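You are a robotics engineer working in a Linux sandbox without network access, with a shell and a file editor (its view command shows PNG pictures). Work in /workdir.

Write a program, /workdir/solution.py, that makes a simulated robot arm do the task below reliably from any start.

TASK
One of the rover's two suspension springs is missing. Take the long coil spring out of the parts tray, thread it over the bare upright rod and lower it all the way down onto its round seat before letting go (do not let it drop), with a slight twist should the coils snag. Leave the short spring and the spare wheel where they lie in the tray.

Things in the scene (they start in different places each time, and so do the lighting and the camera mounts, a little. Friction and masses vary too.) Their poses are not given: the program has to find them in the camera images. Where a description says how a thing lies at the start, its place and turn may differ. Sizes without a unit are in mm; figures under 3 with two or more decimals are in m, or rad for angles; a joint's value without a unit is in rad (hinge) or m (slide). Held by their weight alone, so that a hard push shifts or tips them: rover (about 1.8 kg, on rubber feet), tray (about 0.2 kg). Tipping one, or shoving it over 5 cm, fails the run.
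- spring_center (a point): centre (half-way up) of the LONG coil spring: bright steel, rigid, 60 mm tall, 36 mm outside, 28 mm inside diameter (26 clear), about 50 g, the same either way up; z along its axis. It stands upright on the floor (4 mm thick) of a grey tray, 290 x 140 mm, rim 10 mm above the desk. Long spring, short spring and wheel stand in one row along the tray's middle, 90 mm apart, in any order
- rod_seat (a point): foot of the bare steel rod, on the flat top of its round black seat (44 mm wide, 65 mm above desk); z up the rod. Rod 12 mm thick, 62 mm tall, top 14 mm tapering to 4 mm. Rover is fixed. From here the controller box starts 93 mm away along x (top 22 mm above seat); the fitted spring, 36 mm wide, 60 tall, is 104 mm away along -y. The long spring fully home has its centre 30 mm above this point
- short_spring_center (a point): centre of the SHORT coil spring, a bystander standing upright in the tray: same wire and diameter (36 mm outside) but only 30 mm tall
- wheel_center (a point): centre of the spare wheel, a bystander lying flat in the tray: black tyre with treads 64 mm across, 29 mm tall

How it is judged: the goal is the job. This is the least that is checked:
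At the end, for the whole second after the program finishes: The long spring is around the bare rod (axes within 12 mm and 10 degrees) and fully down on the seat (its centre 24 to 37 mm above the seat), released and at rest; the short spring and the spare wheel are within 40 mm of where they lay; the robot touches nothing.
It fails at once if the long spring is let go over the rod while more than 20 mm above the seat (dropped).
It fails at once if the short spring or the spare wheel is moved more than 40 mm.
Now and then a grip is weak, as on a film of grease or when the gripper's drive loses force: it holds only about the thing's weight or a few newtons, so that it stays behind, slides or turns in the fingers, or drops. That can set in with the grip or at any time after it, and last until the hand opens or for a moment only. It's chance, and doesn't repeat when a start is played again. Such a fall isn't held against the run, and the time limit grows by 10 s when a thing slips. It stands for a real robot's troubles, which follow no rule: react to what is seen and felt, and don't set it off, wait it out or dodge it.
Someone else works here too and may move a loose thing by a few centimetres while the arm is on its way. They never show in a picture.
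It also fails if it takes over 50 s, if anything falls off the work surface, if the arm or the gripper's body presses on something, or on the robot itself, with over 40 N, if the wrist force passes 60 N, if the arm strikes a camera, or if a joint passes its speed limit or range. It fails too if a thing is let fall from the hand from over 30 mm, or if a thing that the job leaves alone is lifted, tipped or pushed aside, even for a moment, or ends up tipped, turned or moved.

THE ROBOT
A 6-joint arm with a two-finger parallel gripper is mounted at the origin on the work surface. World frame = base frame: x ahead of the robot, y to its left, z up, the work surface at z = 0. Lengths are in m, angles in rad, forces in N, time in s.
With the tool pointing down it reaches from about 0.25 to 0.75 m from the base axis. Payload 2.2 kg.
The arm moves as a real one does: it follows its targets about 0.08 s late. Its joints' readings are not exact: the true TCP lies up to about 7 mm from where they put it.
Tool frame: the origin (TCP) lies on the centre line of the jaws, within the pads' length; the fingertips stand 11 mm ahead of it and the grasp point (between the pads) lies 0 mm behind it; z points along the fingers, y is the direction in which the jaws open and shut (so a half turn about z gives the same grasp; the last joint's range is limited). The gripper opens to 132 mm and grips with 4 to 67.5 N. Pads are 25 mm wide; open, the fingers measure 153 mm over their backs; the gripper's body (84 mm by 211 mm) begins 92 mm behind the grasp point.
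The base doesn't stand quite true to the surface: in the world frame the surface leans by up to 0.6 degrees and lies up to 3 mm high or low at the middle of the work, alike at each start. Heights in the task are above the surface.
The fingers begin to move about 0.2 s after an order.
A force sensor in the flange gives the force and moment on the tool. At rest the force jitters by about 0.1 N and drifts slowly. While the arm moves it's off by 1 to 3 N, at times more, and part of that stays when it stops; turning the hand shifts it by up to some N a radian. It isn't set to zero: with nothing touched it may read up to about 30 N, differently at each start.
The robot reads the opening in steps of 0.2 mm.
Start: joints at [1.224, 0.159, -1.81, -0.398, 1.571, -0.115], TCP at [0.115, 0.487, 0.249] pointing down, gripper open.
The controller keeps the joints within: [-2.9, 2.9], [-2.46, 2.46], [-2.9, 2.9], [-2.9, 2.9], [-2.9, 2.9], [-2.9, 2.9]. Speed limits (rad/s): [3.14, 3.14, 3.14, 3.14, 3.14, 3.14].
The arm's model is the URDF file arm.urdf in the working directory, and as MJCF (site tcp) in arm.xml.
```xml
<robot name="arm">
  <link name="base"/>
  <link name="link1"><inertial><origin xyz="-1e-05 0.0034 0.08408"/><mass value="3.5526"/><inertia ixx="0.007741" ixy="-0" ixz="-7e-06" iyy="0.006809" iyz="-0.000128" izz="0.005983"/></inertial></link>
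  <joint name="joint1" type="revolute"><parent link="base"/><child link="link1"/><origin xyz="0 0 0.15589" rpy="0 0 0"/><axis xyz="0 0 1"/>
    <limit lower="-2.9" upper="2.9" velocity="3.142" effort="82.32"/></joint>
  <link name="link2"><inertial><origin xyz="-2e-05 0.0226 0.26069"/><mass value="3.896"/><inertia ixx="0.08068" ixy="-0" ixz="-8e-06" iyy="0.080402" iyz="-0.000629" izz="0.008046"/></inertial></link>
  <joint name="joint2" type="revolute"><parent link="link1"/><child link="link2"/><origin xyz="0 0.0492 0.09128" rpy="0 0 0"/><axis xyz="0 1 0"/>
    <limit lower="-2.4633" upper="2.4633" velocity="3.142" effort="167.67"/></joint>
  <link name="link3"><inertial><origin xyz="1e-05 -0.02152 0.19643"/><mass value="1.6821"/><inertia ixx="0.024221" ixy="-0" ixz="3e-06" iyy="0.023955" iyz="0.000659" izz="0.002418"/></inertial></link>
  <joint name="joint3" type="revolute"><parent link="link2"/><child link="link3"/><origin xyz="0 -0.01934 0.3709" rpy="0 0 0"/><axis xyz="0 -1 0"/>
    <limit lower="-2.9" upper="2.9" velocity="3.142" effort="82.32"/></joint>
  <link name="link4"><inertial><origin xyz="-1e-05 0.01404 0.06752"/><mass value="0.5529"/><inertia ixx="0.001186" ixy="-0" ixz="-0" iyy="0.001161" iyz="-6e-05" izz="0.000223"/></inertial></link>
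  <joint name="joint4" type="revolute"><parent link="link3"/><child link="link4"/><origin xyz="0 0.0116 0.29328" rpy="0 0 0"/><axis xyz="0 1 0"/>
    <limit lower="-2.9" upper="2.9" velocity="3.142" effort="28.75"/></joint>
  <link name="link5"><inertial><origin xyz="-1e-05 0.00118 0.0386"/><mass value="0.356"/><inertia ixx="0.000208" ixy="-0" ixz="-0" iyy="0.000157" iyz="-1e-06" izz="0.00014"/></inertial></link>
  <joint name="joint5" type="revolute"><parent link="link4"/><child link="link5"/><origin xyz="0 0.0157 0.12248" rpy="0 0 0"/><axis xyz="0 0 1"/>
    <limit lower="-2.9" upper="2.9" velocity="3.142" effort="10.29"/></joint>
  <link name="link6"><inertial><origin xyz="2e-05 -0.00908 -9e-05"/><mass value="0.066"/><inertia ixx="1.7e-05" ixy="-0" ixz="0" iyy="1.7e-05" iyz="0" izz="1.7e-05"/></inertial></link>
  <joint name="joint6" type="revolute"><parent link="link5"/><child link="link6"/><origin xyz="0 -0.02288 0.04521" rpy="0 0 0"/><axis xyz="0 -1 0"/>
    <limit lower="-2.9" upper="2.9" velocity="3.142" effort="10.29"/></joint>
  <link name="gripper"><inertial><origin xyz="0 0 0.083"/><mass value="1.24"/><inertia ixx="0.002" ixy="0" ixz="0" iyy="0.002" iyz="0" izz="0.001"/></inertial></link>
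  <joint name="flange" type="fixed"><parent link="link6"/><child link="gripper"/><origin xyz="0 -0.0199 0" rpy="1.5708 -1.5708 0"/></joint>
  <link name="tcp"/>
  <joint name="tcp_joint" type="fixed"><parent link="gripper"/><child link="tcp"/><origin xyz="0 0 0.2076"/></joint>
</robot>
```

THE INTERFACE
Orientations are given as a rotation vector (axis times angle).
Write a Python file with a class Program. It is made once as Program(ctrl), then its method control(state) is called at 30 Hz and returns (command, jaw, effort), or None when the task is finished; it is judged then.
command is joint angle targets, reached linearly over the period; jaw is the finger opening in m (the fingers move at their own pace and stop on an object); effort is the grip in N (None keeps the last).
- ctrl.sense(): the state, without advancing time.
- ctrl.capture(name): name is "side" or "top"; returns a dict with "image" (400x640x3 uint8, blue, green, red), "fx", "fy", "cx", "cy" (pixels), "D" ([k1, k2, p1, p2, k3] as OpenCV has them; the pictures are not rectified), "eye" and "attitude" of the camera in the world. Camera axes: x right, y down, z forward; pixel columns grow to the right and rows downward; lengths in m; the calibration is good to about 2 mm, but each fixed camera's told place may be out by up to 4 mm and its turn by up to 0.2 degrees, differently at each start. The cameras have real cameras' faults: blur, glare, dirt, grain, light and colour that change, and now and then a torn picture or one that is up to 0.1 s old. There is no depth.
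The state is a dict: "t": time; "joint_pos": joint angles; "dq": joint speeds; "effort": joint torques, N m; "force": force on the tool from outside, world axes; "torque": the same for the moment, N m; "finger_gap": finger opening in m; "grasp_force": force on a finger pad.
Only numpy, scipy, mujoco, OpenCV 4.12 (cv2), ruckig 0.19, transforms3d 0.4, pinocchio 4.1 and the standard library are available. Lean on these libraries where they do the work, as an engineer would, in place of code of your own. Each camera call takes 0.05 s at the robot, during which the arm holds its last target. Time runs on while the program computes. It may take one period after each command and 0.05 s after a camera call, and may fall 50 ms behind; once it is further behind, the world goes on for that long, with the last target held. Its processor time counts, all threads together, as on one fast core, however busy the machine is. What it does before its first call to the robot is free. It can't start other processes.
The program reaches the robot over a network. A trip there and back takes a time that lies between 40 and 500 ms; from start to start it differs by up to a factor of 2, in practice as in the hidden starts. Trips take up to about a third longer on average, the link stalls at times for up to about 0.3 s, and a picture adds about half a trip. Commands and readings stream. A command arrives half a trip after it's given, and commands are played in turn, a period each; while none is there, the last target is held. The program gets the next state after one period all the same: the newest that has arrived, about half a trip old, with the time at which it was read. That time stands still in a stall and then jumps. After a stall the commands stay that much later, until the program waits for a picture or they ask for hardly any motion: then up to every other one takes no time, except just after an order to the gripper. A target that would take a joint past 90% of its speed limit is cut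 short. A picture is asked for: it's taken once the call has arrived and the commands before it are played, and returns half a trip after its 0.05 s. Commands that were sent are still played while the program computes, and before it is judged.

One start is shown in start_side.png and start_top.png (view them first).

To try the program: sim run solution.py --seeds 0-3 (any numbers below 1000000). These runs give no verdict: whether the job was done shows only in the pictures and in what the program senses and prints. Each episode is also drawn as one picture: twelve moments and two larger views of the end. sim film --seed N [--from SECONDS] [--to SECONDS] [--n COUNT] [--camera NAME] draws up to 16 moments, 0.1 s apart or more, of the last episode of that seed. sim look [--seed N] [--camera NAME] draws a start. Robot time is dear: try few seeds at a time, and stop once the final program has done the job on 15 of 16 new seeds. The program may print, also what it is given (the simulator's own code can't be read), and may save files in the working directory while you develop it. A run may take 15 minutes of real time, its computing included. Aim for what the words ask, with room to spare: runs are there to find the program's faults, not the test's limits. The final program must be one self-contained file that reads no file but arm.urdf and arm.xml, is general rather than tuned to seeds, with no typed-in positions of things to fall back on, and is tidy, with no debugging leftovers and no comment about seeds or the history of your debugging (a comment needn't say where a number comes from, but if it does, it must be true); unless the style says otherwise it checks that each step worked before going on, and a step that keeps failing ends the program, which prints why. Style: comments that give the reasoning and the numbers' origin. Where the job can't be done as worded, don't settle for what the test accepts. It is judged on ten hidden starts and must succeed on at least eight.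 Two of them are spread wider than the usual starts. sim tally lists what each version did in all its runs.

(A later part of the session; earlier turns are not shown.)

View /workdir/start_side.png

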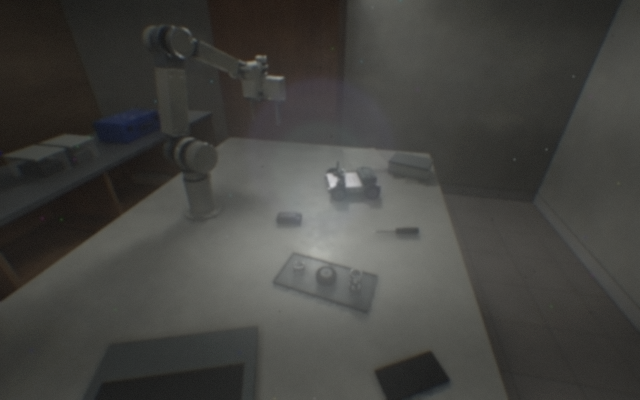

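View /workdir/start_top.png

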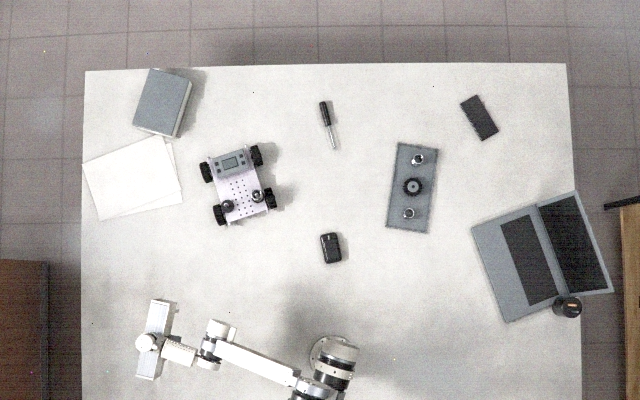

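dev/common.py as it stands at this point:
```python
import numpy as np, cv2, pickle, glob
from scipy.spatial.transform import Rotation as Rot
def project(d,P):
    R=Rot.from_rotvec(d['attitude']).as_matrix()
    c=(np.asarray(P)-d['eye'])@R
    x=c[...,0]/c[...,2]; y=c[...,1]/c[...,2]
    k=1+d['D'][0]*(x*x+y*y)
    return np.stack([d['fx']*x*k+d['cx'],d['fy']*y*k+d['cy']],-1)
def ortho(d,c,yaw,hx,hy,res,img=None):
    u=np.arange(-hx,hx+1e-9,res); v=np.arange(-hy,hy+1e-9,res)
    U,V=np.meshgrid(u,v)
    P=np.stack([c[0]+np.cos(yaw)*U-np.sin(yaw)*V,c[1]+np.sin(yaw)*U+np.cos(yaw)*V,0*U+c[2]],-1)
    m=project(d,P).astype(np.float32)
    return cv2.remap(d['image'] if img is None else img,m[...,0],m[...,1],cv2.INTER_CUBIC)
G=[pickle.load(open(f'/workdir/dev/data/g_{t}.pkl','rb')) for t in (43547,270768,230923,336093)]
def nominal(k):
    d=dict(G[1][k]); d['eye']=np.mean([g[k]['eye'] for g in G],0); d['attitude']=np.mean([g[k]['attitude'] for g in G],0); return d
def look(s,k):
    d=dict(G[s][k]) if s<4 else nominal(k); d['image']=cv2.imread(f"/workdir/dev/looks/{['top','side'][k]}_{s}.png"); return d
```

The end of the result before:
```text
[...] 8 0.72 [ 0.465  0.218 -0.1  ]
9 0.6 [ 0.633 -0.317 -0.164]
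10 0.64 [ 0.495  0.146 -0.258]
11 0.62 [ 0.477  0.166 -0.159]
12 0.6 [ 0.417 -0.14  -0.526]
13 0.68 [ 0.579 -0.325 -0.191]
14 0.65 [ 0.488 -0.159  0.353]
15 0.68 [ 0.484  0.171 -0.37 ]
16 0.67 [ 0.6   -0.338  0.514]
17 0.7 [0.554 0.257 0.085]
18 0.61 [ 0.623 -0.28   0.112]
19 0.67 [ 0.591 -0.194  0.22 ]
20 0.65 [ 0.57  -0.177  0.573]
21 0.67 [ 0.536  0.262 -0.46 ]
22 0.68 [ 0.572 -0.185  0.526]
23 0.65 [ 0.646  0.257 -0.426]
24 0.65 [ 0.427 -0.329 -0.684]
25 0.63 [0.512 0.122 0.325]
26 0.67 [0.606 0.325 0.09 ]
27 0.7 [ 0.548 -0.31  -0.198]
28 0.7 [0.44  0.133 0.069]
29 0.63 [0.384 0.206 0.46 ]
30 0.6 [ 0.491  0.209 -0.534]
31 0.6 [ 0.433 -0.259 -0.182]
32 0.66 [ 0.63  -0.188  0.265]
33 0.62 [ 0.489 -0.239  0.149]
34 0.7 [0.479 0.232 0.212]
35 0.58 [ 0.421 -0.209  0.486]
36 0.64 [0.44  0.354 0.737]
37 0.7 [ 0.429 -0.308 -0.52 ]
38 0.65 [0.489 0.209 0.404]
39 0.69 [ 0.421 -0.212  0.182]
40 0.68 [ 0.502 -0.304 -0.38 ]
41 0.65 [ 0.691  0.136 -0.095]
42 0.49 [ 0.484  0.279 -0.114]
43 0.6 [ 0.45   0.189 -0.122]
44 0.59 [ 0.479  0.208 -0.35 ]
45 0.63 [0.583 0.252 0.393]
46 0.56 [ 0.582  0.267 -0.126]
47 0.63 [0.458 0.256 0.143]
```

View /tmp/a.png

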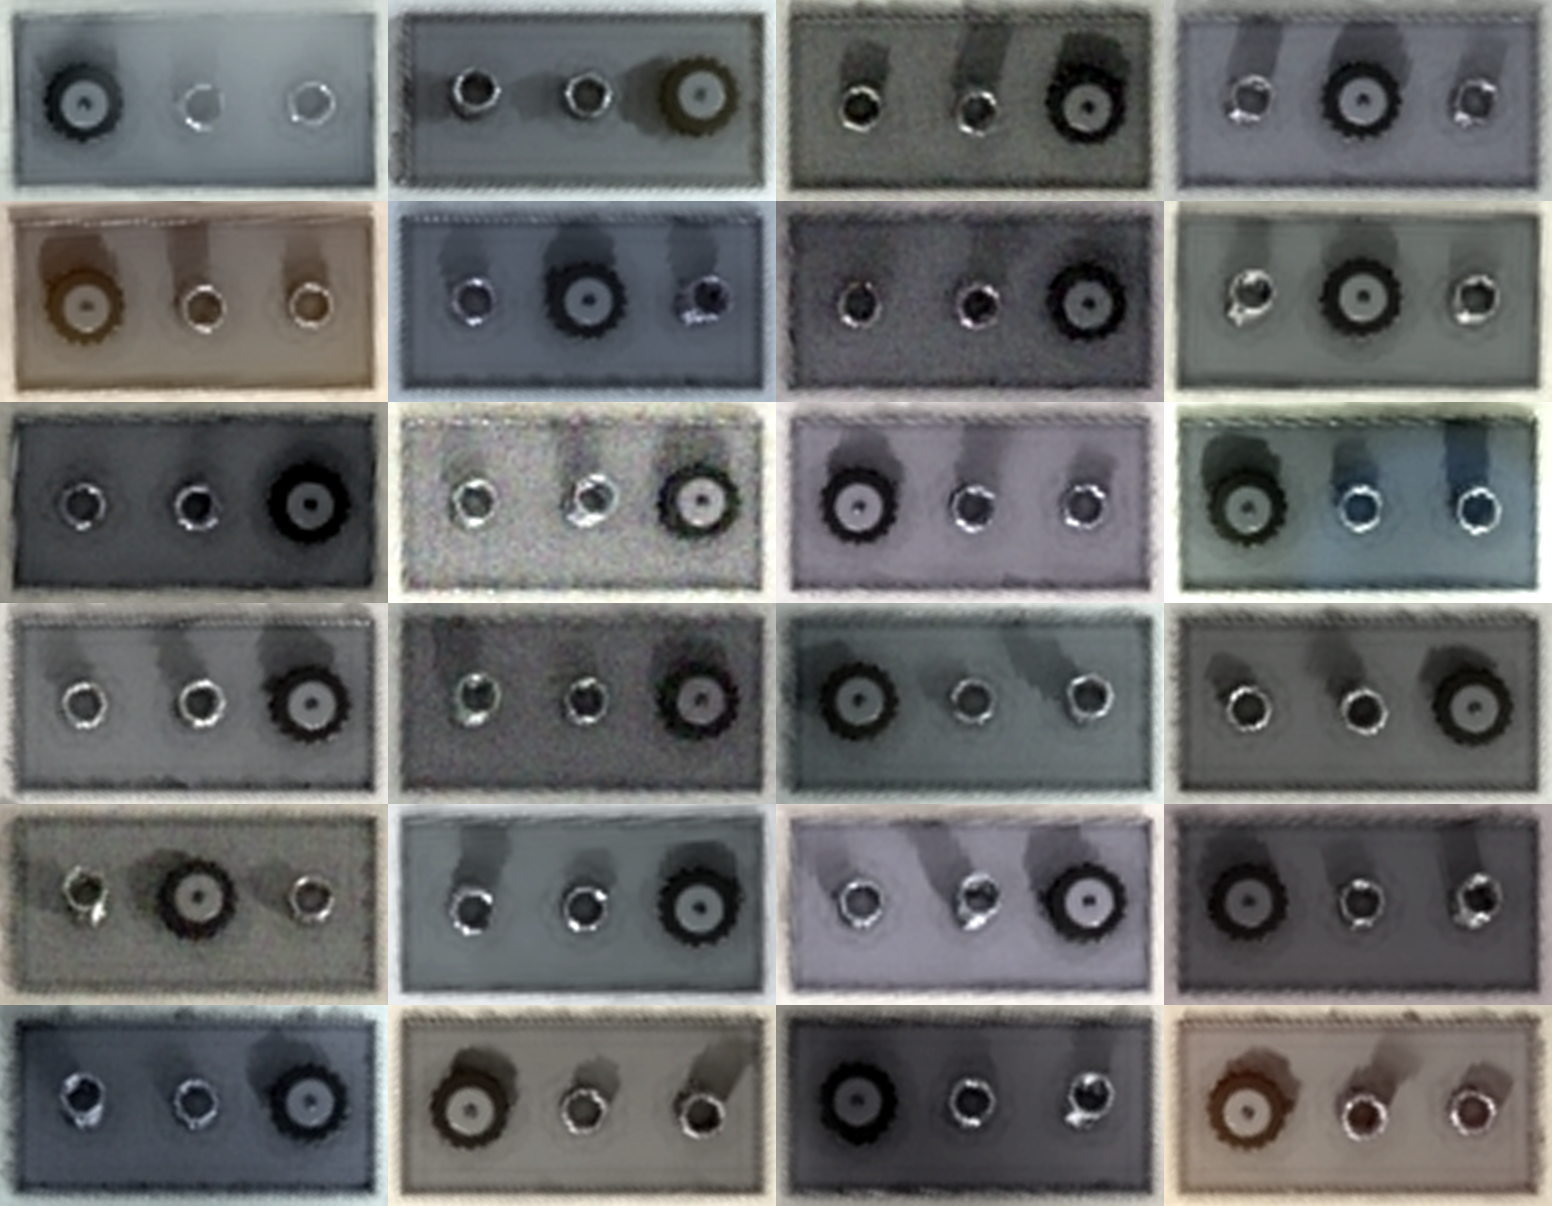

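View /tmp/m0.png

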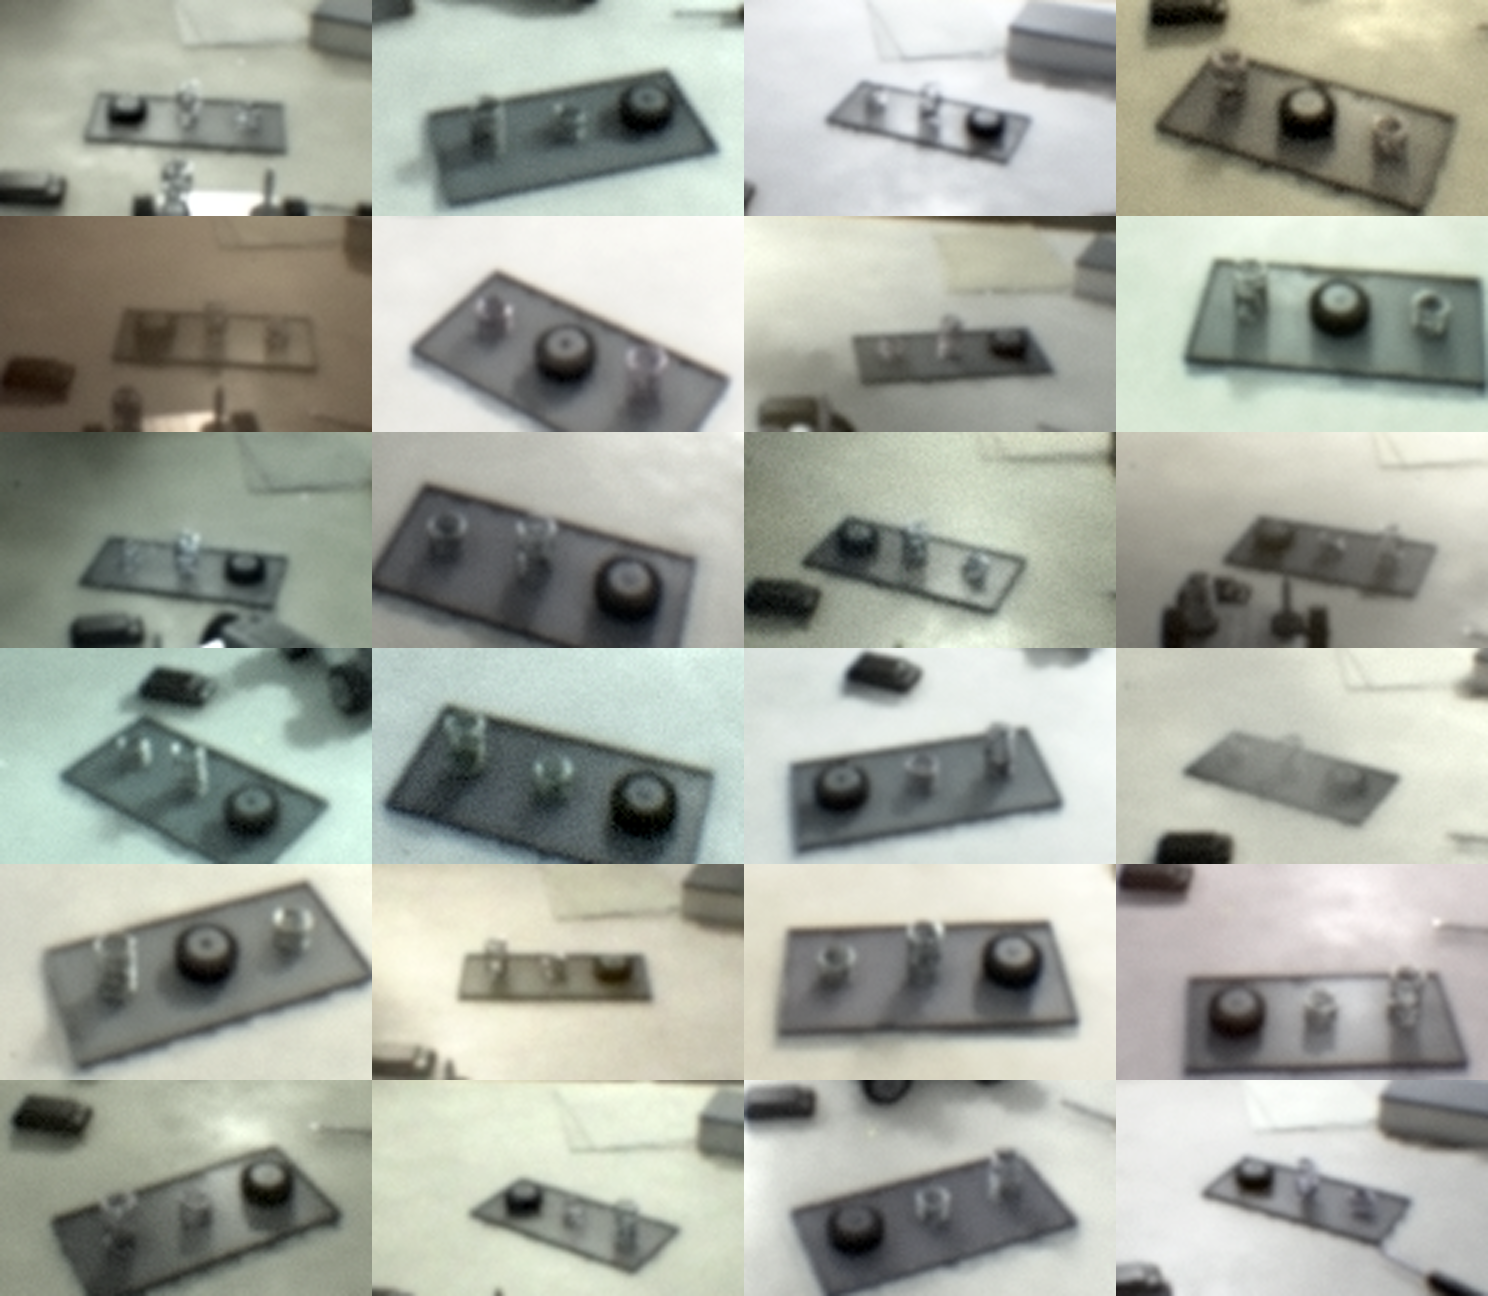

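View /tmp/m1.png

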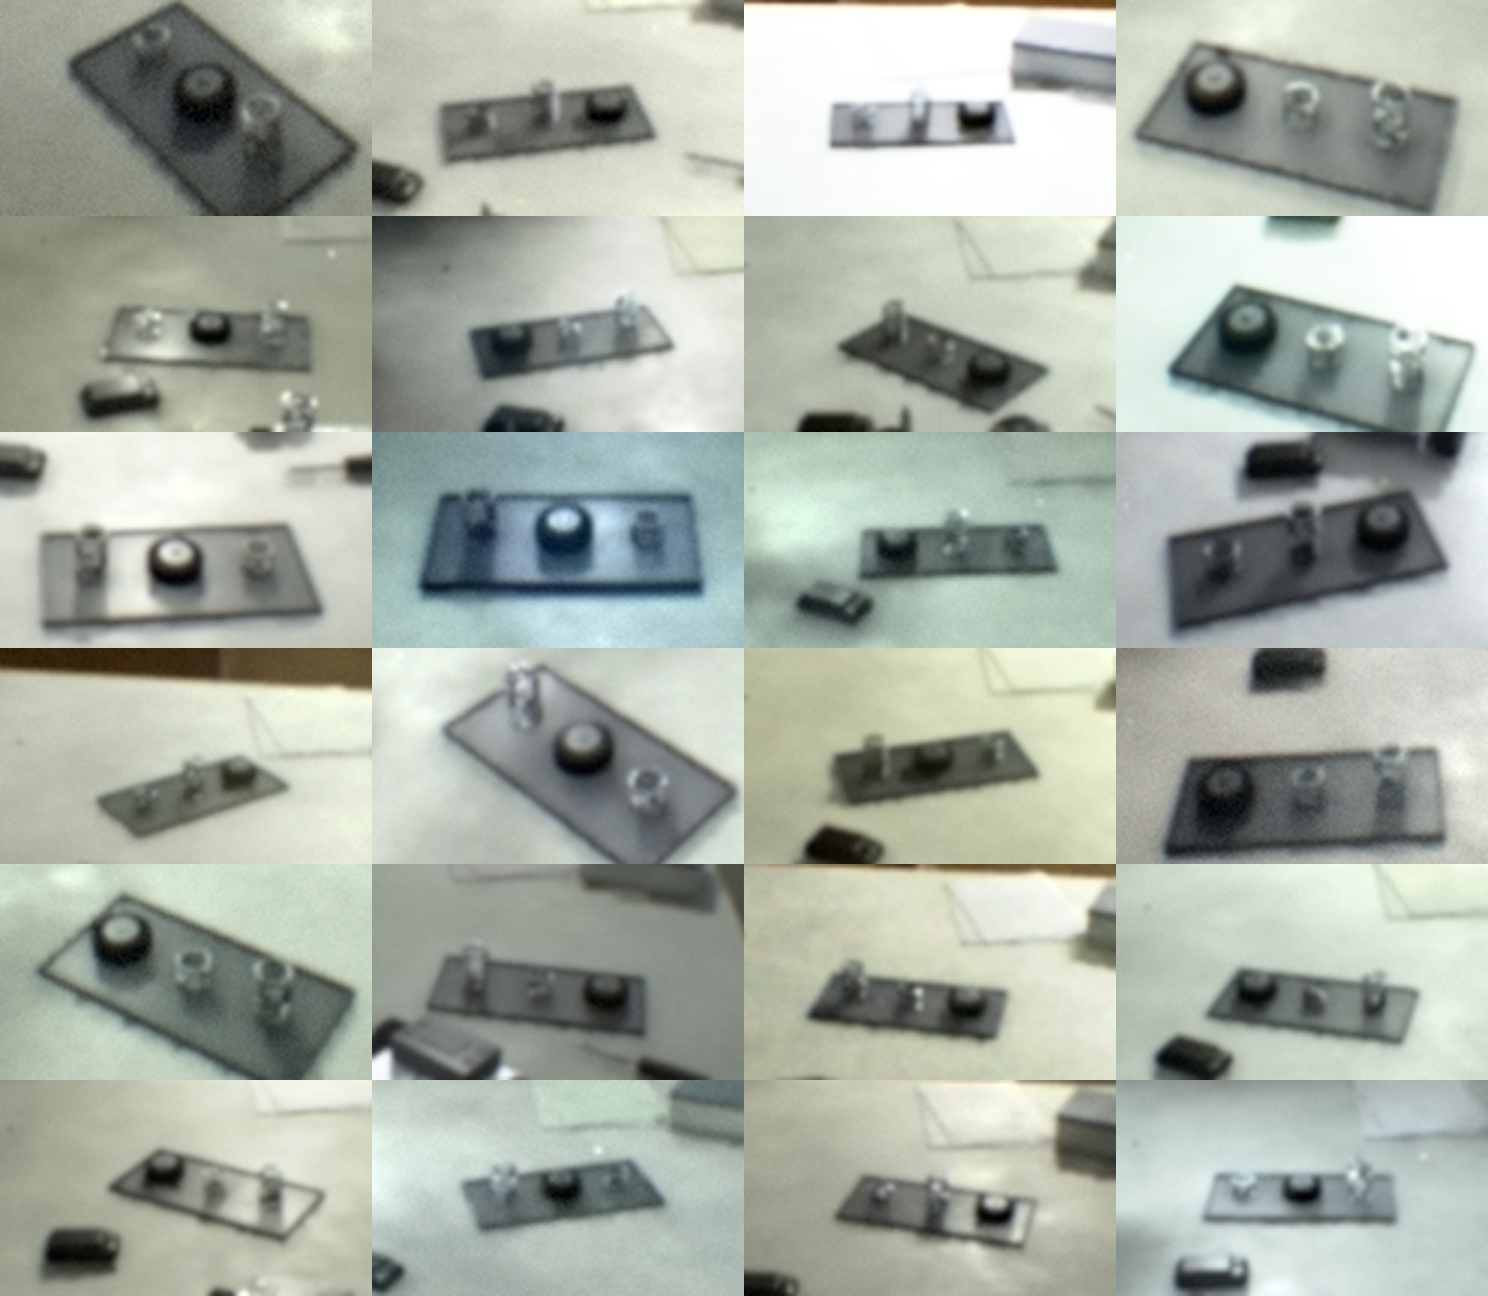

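```bash
cd /workdir; cat > dev/exp1.py <<'E'
import numpy as np, pickle, mujoco
from scipy.spatial.transform import Rotation as Rot
M=mujoco.MjModel.from_xml_path('arm.xml'); Dd=mujoco.MjData(M)
def fk(q):
    Dd.qpos[:]=q; mujoco.mj_kinematics(M,Dd); return Dd.site_xpos[0].copy(),Dd.site_xmat[0].reshape(3,3).copy()
def ik(p,R,q):
    q=q.copy(); J=np.zeros((6,6))
    for _ in range(60):
        p0,R0=fk(q); e=np.r_[p-p0,Rot.from_matrix(R@R0.T).as_rotvec()]
        if np.abs(e).max()<1e-6: break
        mujoco.mj_comPos(M,Dd); mujoco.mj_jacSite(M,Dd,J[:3],J[3:],0)
        dq=np.linalg.solve(J.T@J+1e-5*np.eye(6),J.T@e); q+=dq*min(1,0.3/np.abs(dq).max())
    return q
def att(az,tilt):
    d=np.array([np.cos(az),np.sin(az),0]); z=d*np.sin(tilt)-np.array([0,0,np.cos(tilt)]); y=np.cross([0,0,1],d)
    return np.c_[np.cross(y,z),y,z]
KN={43547:((0.565,0.221,0.03),0,(0.638,-0.149,-1.455)),270768:((0.591,-0.174,0.37),-1,(0.53,0.191,1.347))}
class Program:
    def __init__(s,c): s.c=c; s.g=s.run(); s.jaw=0.07; s.eff=20; s.log=[]; s.pics=[]
    def control(s,st):
        s.st=st; s.log.append((st,getattr(s,'q',None),s.jaw))
        try: next(s.g)
        except StopIteration:
            pickle.dump((s.log,s.pics),open(f'dev/data/e1_{s.tag}.pkl','wb')); return None
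        return s.q,s.jaw,s.eff
    def cap(s,l):
        for _ in range(9): yield
        for n in ('top','side'):
            d=s.c.capture(n); d.update(name=n,label=l,q=s.q.copy(),st=s.c.sense()); s.pics.append(d)
    def jm(s,p,R,T):
        q0=s.q.copy(); q1=ik(p,R,q0); print(q1.round(2))
        for u in np.linspace(0,1,int(T*30))[1:]:
            s.q=q0+(q1-q0)*(10*u**3-15*u**4+6*u**5); yield
    def lm(s,p,R,T):
        p0,R0=fk(s.q); w=Rot.from_matrix(R@R0.T).as_rotvec()
        for u in np.linspace(0,1,int(T*30))[1:]:
            u=10*u**3-15*u**4+6*u**5
            s.q=ik(p0+(p-p0)*u,Rot.from_rotvec(w*u).as_matrix()@R0,s.q); yield
    def run(s):
        s.q=s.st['joint_pos'].copy(); print(fk(s.q))
        yield from s.cap('start')
        s.tag=abs(hash(tuple(np.round(s.pics[0]['eye'],6))))%10**6
        t,k,r=KN[s.tag]
        sp=np.array([t[0]+0.09*k*np.cos(t[2]),t[1]+0.09*k*np.sin(t[2]),0.045])
        seat=np.array([r[0]-0.062*np.cos(r[2])-0.04925*np.sin(r[2]),r[1]-0.062*np.sin(r[2])+0.04925*np.cos(r[2]),0.065])
        side=np.sign(seat[1])
        def A(p):
            R=att(np.arctan2(p[1],p[0])-side*np.pi/2,np.radians(45))
            if R[:2,1]@p[:2]*(fk(s.q)[1][:2,1]@fk(s.q)[0][:2])<0: R=R@np.diag([-1,-1,1.])
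            return R
        R=A(sp); up=np.array([0,0,1.])
        yield from s.jm(sp+0.15*up,R,2.0)
        yield from s.cap('high')
        yield from s.lm(sp+0.05*up,R,1.0)
        yield from s.cap('hover')
        yield from s.lm(sp,R,1.0)
        yield from s.cap('around')
        s.jaw=0
        for _ in range(30): yield
        yield from s.cap('closed')
        yield from s.lm(sp+0.04*up,R,0.8)
        yield from s.cap('lifted')
        yield from s.lm(sp+0.16*up,R,0.8)
        mid=(sp+seat)/2; mid[2]=0.2
        yield from s.jm(mid,A(mid),1.0)
        yield from s.cap('mid')
        yield from s.jm(seat+0.125*up,A(seat),1.0)
        yield from s.cap('over')
E
sim run dev/exp1.py --seeds 0-1; ls pics | tail -5
```

```text
seed 0: ran (15.37 s)
  peaks (forces smoothed over 0.04 s; joint_speed as a share of its limit): {'wrist_N': 2.35, 'joint_speed': 0.37}
  printed:
    (array([0.11473019, 0.48620132, 0.24863695]), array([[ 2.29689806e-01,  9.73263619e-01, -7.22443379e-04],
           [ 9.73261660e-01, -2.29690805e-01, -1.96869392e-03],
           [-2.08199677e-03, -2.50937517e-04, -9.99997801e-01]]))
    [-0.    0.59 -1.42 -0.09  2.29  1.06]
    [-0.25  0.63 -1.33 -0.05  2.29  1.08]
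    [-0.45  0.8  -1.07  0.02  2.3   1.11]
seed 1: ran (16.86 s)
  peaks (forces smoothed over 0.04 s; joint_speed as a share of its limit): {'wrist_N': 39.86, 'joint_speed': 0.9}
  printed:
    (array([0.11471351, 0.48619862, 0.24861355]), array([[ 2.29731494e-01,  9.73253765e-01, -7.40951186e-04],
           [ 9.73251749e-01, -2.29732539e-01, -1.99845416e-03],
           [-2.11522363e-03, -2.62024178e-04, -9.99997729e-01]]))
    [-0.17  0.48 -1.71 -0.41  0.81 -4.42]
    [ 0.17  0.34 -1.9  -0.44  0.81 -4.38]
    [ 0.53  0.36 -1.91 -0.47  0.81 -4.38]
seed 0 drawn, picture: /workdir/pics/film_6_0.png
seed 1 drawn, picture: /workdir/pics/film_6_1.png
2 run
film_6_0.png
film_6_1.png
look_1.png
look_2.png
look_99.png
```

```bash
cd /workdir/dev; cat > v1.py <<'E'
from common import *
import os; os.chdir('..'); import sys; sys.path.insert(0,'dev')
from exp1 import fk
rows=[]
for tag in (43547,270768):
    log,pics=pickle.load(open(f'dev/data/e1_{tag}.pkl','rb'))
    t=[];sd=[]
    for d in pics[2:]:
        p,R=fk(d['st']['joint_pos'])
        u,v=project(d,p).astype(int)
        k=cv2.resize(d['image'][v-35:v+35,u-45:u+25] if tag==270768 else d['image'][v-35:v+35,u-25:u+45],None,fx=7,fy=7,interpolation=cv2.INTER_CUBIC)
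        (t if d['name']=='top' else sd).append(k)
        if d['name']=='top': print(d['label'],d['st']['finger_gap'],d['st']['grasp_force'],d['st']['force'].round(2),(p-fk(d['q'])[0]).round(4))
    z=[0*t[0]]
    if tag==43547:
        cv2.imwrite('/tmp/a.png',np.vstack([np.hstack(t[:4]),np.hstack(t[4:]+z),np.hstack(sd[3:])]))
        for st,q,j in log[::4]:
            if q is not None: print(round(st['t'],2),j,st['finger_gap'],round(st['grasp_force'],1),st['force'].round(1),st['torque'].round(2),(1000*fk(st['joint_pos'])[0]).round(1),(1000*fk(q)[0]).round(1))
E
python v1.py
```

View /tmp/a.png

View /workdir/pics/film_6_0.png

```text
high 0.06993 0.0 [  5.76   3.63 -22.05] [-0.      0.0001  0.0002]
hover 0.06993 0.0 [  6.02   2.97 -21.38] [-0.      0.0001 -0.0003]
around 0.06993 0.0 [  6.17   3.81 -21.4 ] [-0.0001  0.0001 -0.0003]
closed 0.033831 19.999558579875156 [  6.08   3.8  -21.26] [ 0.0002 -0.0005 -0.0003]
lifted 0.033831 19.99966002535075 [  6.1    3.31 -22.65] [ 0.0002 -0.0005  0.0003]
mid 0.033831 19.999321228824556 [  5.42   3.59 -22.25] [-0.0001 -0.      0.0001]
over 0.033831 19.999360606307164 [  4.19   3.44 -22.35] [-0.0001 -0.0008 -0.0004]
0.08 0.07 0.1323 0.0 [  5.6  10.6 -18.1] [ 0.28 -0.36 -0.11] [114.7 486.2 248.6] [114.7 486.2 248.6]
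0.22 0.07 0.1323 0.0 [  5.7  10.9 -18.2] [ 0.28 -0.35 -0.12] [114.7 486.2 248.6] [114.7 486.2 248.6]
0.77 0.07 0.070119 0.0 [  5.6  10.8 -18.3] [ 0.28 -0.34 -0.13] [114.7 486.2 248.6] [115.3 486.2 248.5]
0.9 0.07 0.06993 0.0 [  5.7  10.9 -18. ] [ 0.29 -0.34 -0.12] [114.7 486.2 248.6] [121.  485.9 247.3]
1.04 0.07 0.06993 0.0 [  4.6  11.2 -17.5] [ 0.29 -0.26 -0.11] [116.2 486.6 249.2] [136.4 484.9 244.2]
1.18 0.07 0.06993 0.0 [  4.6  10.3 -18. ] [ 0.28 -0.28 -0.12] [127.1 486.3 247.5] [163.9 481.9 238.9]
1.31 0.07 0.06993 0.0 [  3.   11.7 -18.7] [ 0.27 -0.35 -0.12] [149.4 484.4 242.7] [203.6 475.  231.9]
1.45 0.07 0.06993 0.0 [  5.7   9.4 -18.5] [ 0.21 -0.48 -0.16] [186.3 479.3 236.1] [253.8 461.8 224.2]
1.57 0.07 0.06993 0.0 [  5.7  10.7 -18.6] [ 0.16 -0.6  -0.19] [226.5 470.6 229.6] [311.3 440.1 216.6]
1.72 0.07 0.06993 0.0 [  9.1  11.9 -19.4] [-0.02 -0.79 -0.22] [288.3 450.8 220.9] [371.2 409.1 210. ]
1.84 0.07 0.06993 0.0 [  9.5   8.3 -20.1] [-0.24 -0.87 -0.23] [344.5 425.3 214.2] [428.4 370.3 204.7]
1.98 0.07 0.06993 0.0 [  9.3   5.2 -20.2] [-0.52 -0.9  -0.24] [404.  389.4 208.2] [477.8 327.6 200.8]
2.12 0.07 0.06993 0.0 [  7.9   4.5 -19.2] [-0.79 -0.86 -0.22] [460.7 344.6 203.2] [516.2 286.7 198.1]
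2.25 0.07 0.06993 0.0 [  9.    3.6 -19.9] [-1.02 -0.75 -0.21] [503.7 301.8 199.9] [542.5 253.6 196.4]
2.38 0.07 0.06993 0.0 [  6.7   2.2 -22.5] [-1.17 -0.65 -0.18] [534.7 264.6 197.6] [557.7 232.1 195.4]
2.51 0.07 0.06993 0.0 [  5.8   1.7 -22.6] [-1.26 -0.54 -0.15] [553.  239.3 196.2] [564.  222.6 195.1]
2.64 0.07 0.06993 0.0 [  6.5   2.7 -22. ] [-1.28 -0.5  -0.16] [562.7 224.7 195.5] [565. 221. 195.]
2.77 0.07 0.06993 0.0 [  6.2   3.7 -22.1] [-1.25 -0.46 -0.13] [565.  221.  195.2] [565. 221. 195.]
2.92 0.07 0.06993 0.0 [  5.8   3.7 -21.7] [-1.23 -0.47 -0.12] [565.  221.1 195.3] [565. 221. 195.]
3.45 0.07 0.06993 0.0 [  5.9   3.6 -21.8] [-1.21 -0.45 -0.12] [565.  221.1 195.2] [565.  221.  194.1]
3.59 0.07 0.06993 0.0 [  5.7   3.9 -21.5] [-1.21 -0.45 -0.12] [564.9 221.1 194.5] [565.  221.  185.5]
3.73 0.07 0.06993 0.0 [  5.5   3.2 -20.2] [-1.15 -0.45 -0.17] [566.6 221.1 191.9] [565.  221.  166.8]
3.85 0.07 0.06993 0.0 [  6.5   3.  -20.3] [-1.18 -0.44 -0.13] [566.9 221.1 177.9] [565.  221.  141.8]
3.99 0.07 0.06993 0.0 [  5.8   4.4 -20.2] [-1.2  -0.44 -0.13] [566.4 221.1 152.7] [565.  221.  117.7]
4.12 0.07 0.06993 0.0 [  6.7   2.2 -21.4] [-1.26 -0.48 -0.15] [566.1 221.1 128.5] [565.  221.  101.3]
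4.25 0.07 0.06993 0.0 [  6.3   2.6 -21.3] [-1.26 -0.49 -0.14] [565.6 221.1 107.6] [565.  221.   95.3]
4.4 0.07 0.06993 0.0 [  5.3   3.5 -22. ] [-1.27 -0.47 -0.14] [565.3 221.1  96.1] [565. 221.  95.]
4.53 0.07 0.06993 0.0 [  6.1   3.6 -21.3] [-1.22 -0.48 -0.14] [565.4 221.1  95.1] [565. 221.  95.]
5.07 0.07 0.06993 0.0 [  5.9   3.1 -21.4] [-1.22 -0.45 -0.14] [564.9 221.1  94.6] [565. 221.  95.]
5.19 0.07 0.06993 0.0 [  6.    3.2 -21.3] [-1.23 -0.44 -0.14] [564.9 221.1  94.6] [565.  221.   93.1]
5.33 0.07 0.06993 0.0 [  6.    3.3 -21.7] [-1.23 -0.45 -0.13] [565.2 221.1  94.6] [565.  221.   86.1]
5.46 0.07 0.06993 0.0 [  5.6   2.8 -20.4] [-1.18 -0.44 -0.15] [565.8 221.1  90.9] [565.  221.   74.8]
5.59 0.07 0.06993 0.0 [  5.    3.7 -20.6] [-1.21 -0.45 -0.14] [565.3 221.1  79.9] [565.  221.   62.1]
5.72 0.07 0.06993 0.0 [  6.9   2.5 -20.5] [-1.23 -0.48 -0.15] [564.9 221.1  66.3] [565.  221.   51.6]
5.87 0.07 0.06993 0.0 [  6.4   2.8 -21.3] [-1.22 -0.48 -0.14] [564.6 221.1  53.6] [565.  221.   46.1]
6.0 0.07 0.06993 0.0 [  6.7   3.7 -21.1] [-1.23 -0.48 -0.13] [564.6 221.1  46.5] [565. 221.  45.]
6.12 0.07 0.06993 0.0 [  6.    3.7 -21.6] [-1.22 -0.47 -0.14] [564.8 221.2  44.7] [565. 221.  45.]
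6.26 0.07 0.06993 0.0 [  6.    3.6 -21.5] [-1.22 -0.46 -0.15] [564.9 221.1  44.7] [565. 221.  45.]
6.8 0 0.06993 0.0 [  6.    3.7 -21.2] [-1.21 -0.45 -0.14] [564.9 221.1  44.8] [565. 221.  45.]
6.94 0 0.06993 0.0 [  6.    3.6 -21.6] [-1.22 -0.45 -0.14] [564.9 221.1  44.7] [565. 221.  45.]
7.08 0 0.05859 0.0 [  6.1   3.6 -21.5] [-1.22 -0.46 -0.15] [564.9 221.1  44.8] [565. 221.  45.]
7.21 0 0.033831 20.0 [  5.9   3.6 -21.2] [-1.16 -0.44 -0.15] [564.9 221.1  44.7] [565. 221.  45.]
7.34 0 0.033831 20.0 [  6.2   3.5 -21.4] [-1.19 -0.47 -0.15] [564.9 221.1  44.7] [565. 221.  45.]
7.46 0 0.033831 20.0 [  6.    3.7 -21.1] [-1.18 -0.47 -0.15] [564.9 221.1  44.7] [565. 221.  45.]
7.61 0 0.033831 20.0 [  6.2   3.7 -21.3] [-1.2  -0.48 -0.17] [564.9 221.1  44.7] [565. 221.  45.]
7.73 0 0.033831 20.0 [  6.1   4.  -21.3] [-1.18 -0.45 -0.16] [565.  220.9  44.7] [565. 221.  45.]
7.87 0 0.033831 20.0 [  6.1   3.8 -21.4] [-1.17 -0.43 -0.15] [565.1 220.6  44.7] [565. 221.  45.]
8.01 0 0.033831 20.0 [  6.1   3.9 -21.2] [-1.16 -0.44 -0.15] [565.1 220.5  44.7] [565. 221.  45.]
8.52 0 0.033831 20.0 [  6.    3.8 -21.6] [-1.16 -0.45 -0.15] [565.2 220.5  44.8] [565.  221.   46.6]
8.66 0 0.033831 20.0 [  6.1   3.9 -21.6] [-1.15 -0.43 -0.13] [565.2 220.5  44.8] [565.  221.   54.3]
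8.79 0 0.033831 20.0 [  6.8   3.4 -23.3] [-1.37 -0.52 -0.15] [563.9 220.5  47.5] [565.  221.   66.6]
8.93 0 0.033831 20.0 [  5.1   3.  -22.6] [-1.36 -0.5  -0.12] [562.2 220.5  58.7] [565.  221.   78.2]
9.06 0 0.033831 20.0 [  5.    2.9 -22.1] [-1.3  -0.49 -0.13] [563.8 220.5  73.5] [565.  221.   84.3]
9.2 0 0.033831 20.0 [  6.2   2.8 -22.1] [-1.27 -0.49 -0.16] [565.2 220.5  83.6] [565. 221.  85.]
9.32 0 0.033831 20.0 [  6.1   3.5 -22.3] [-1.3  -0.5  -0.13] [565.1 220.5  85.2] [565. 221.  85.]
9.45 0 0.033831 20.0 [  6.1   3.4 -22.5] [-1.31 -0.48 -0.14] [564.9 220.5  85.1] [565. 221.  85.]
10.06 0 0.033831 20.0 [  6.4   3.4 -22.4] [-1.32 -0.49 -0.13] [565.4 220.5  85.5] [565.  221.   89.8]
10.19 0 0.033831 20.0 [  6.3   3.8 -23.6] [-1.39 -0.54 -0.14] [564.5 220.4  85.9] [565.  221.  112.8]
10.32 0 0.033831 20.0 [  5.7   2.4 -24.4] [-1.44 -0.54 -0.13] [563.5 220.4  99.7] [565.  221.  149.9]
10.45 0 0.033831 20.0 [  5.6   4.4 -23.9] [-1.36 -0.51 -0.13] [564.1 220.4 133.4] [565.  221.  184.7]
10.59 0 0.033831 20.0 [  6.    3.4 -20.6] [-1.22 -0.44 -0.13] [565.5 220.4 174.7] [565.  221.  202.8]
10.72 0 0.033831 20.0 [  6.    2.8 -19.8] [-1.24 -0.45 -0.13] [566.1 220.4 198.1] [565.  220.9 205. ]
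10.85 0 0.033831 20.0 [  5.9   3.2 -21.9] [-1.26 -0.48 -0.15] [565.8 220.4 205.6] [567.9 215.5 204.8]
10.98 0 0.033831 20.0 [  6.    4.8 -22.3] [-1.2  -0.46 -0.15] [565.5 220.2 205.4] [578.  195.7 204.2]
11.12 0 0.033831 20.0 [  4.3   4.2 -22.2] [-1.17 -0.4  -0.13] [571.5 208.8 207. ] [592.8 162.3 203.1]
11.26 0 0.033831 20.0 [  4.9   3.3 -21.7] [-1.27 -0.36 -0.14] [586.6 177.7 206.6] [607.2 123.5 201.8]
11.38 0 0.033831 20.0 [  5.3   2.8 -22.4] [-1.32 -0.29 -0.12] [601.  141.6 205.1] [617.1  90.8 200.7]
11.52 0 0.033831 20.0 [  5.3   2.1 -23.3] [-1.4  -0.2  -0.11] [613.3 104.2 203.8] [621.6  73.  200.1]
11.66 0 0.033831 20.0 [  5.6   1.4 -21.3] [-1.43 -0.13 -0.12] [620.4  77.7 202.7] [622.4  69.6 200. ]
11.79 0 0.033831 20.0 [  5.4   2.7 -22.6] [-1.4  -0.09 -0.1 ] [622.3  69.6 201.2] [622.4  69.6 200. ]
11.92 0 0.033831 20.0 [  5.7   3.4 -22.1] [-1.34 -0.12 -0.11] [622.3  69.6 200.6] [622.4  69.6 200. ]
12.45 0 0.033831 20.0 [  5.3   3.3 -22.1] [-1.34 -0.1  -0.11] [622.3  69.7 199.9] [623.1  68.3 199.9]
12.6 0 0.033831 20.0 [  5.5   4.1 -21.9] [-1.32 -0.1  -0.09] [622.6  69.5 200. ] [629.6  56.3 199.3]
12.73 0 0.033831 20.0 [  4.    4.4 -21.8] [-1.25 -0.04 -0.05] [626.5  63.4 200. ] [642.9  29.  197.8]
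12.86 0 0.033831 20.0 [  4.1   4.3 -22.6] [-1.26 -0.02 -0.07] [637.   43.2 199.1] [658.3  -8.4 195.5]
12.99 0 0.033831 20.0 [  4.7   2.5 -22. ] [-1.3   0.05 -0.07] [652.3   8.9 197.1] [670.5 -45.7 192.8]
13.13 0 0.033831 20.0 [  4.9   2.6 -21.4] [-1.36  0.12 -0.09] [667.1 -32.8 194. ] [677.4 -71.6 190.8]
13.26 0 0.033831 20.0 [  4.5   2.7 -22.3] [-1.4   0.19 -0.09] [675.5 -63.2 191.4] [679.7 -81.3 190. ]
13.39 0 0.033831 20.0 [  5.    2.2 -22.3] [-1.4   0.23 -0.07] [679.2 -80.3 189.8] [679.8 -81.7 190. ]
13.53 0 0.033831 20.0 [  4.3   4.  -21.9] [-1.27  0.24 -0.04] [679.7 -82.5 189.6] [679.8 -81.7 190. ]
high 0.06993 0.0 [ 2.96 -4.44 -6.87] [0.0132 0.0525 0.0001]
hover 0.06993 0.0 [ 3.21 -4.76 -7.23] [0.0027 0.0043 0.0217]
around 0.06993 0.0 [ 2.75 -5.24 -6.95] [0.0007 0.0003 0.0128]
closed 0.034965 23.61878776922822 [-3.59 -0.16 32.01] [ 0.0055 -0.0042  0.0112]
lifted 0.022680000000000002 22.673404171291622 [ 3.04 -5.18 -7.9 ] [-0.001  -0.     -0.0117]
mid 0.022680000000000002 22.676663507190824 [ 2.34 -3.72 -7.93] [ 0.0105 -0.0352 -0.0028]
over 0.022680000000000002 22.67715340192808 [ 0.51 -3.71 -7.92] [ 0.011  -0.0396  0.0027]
```

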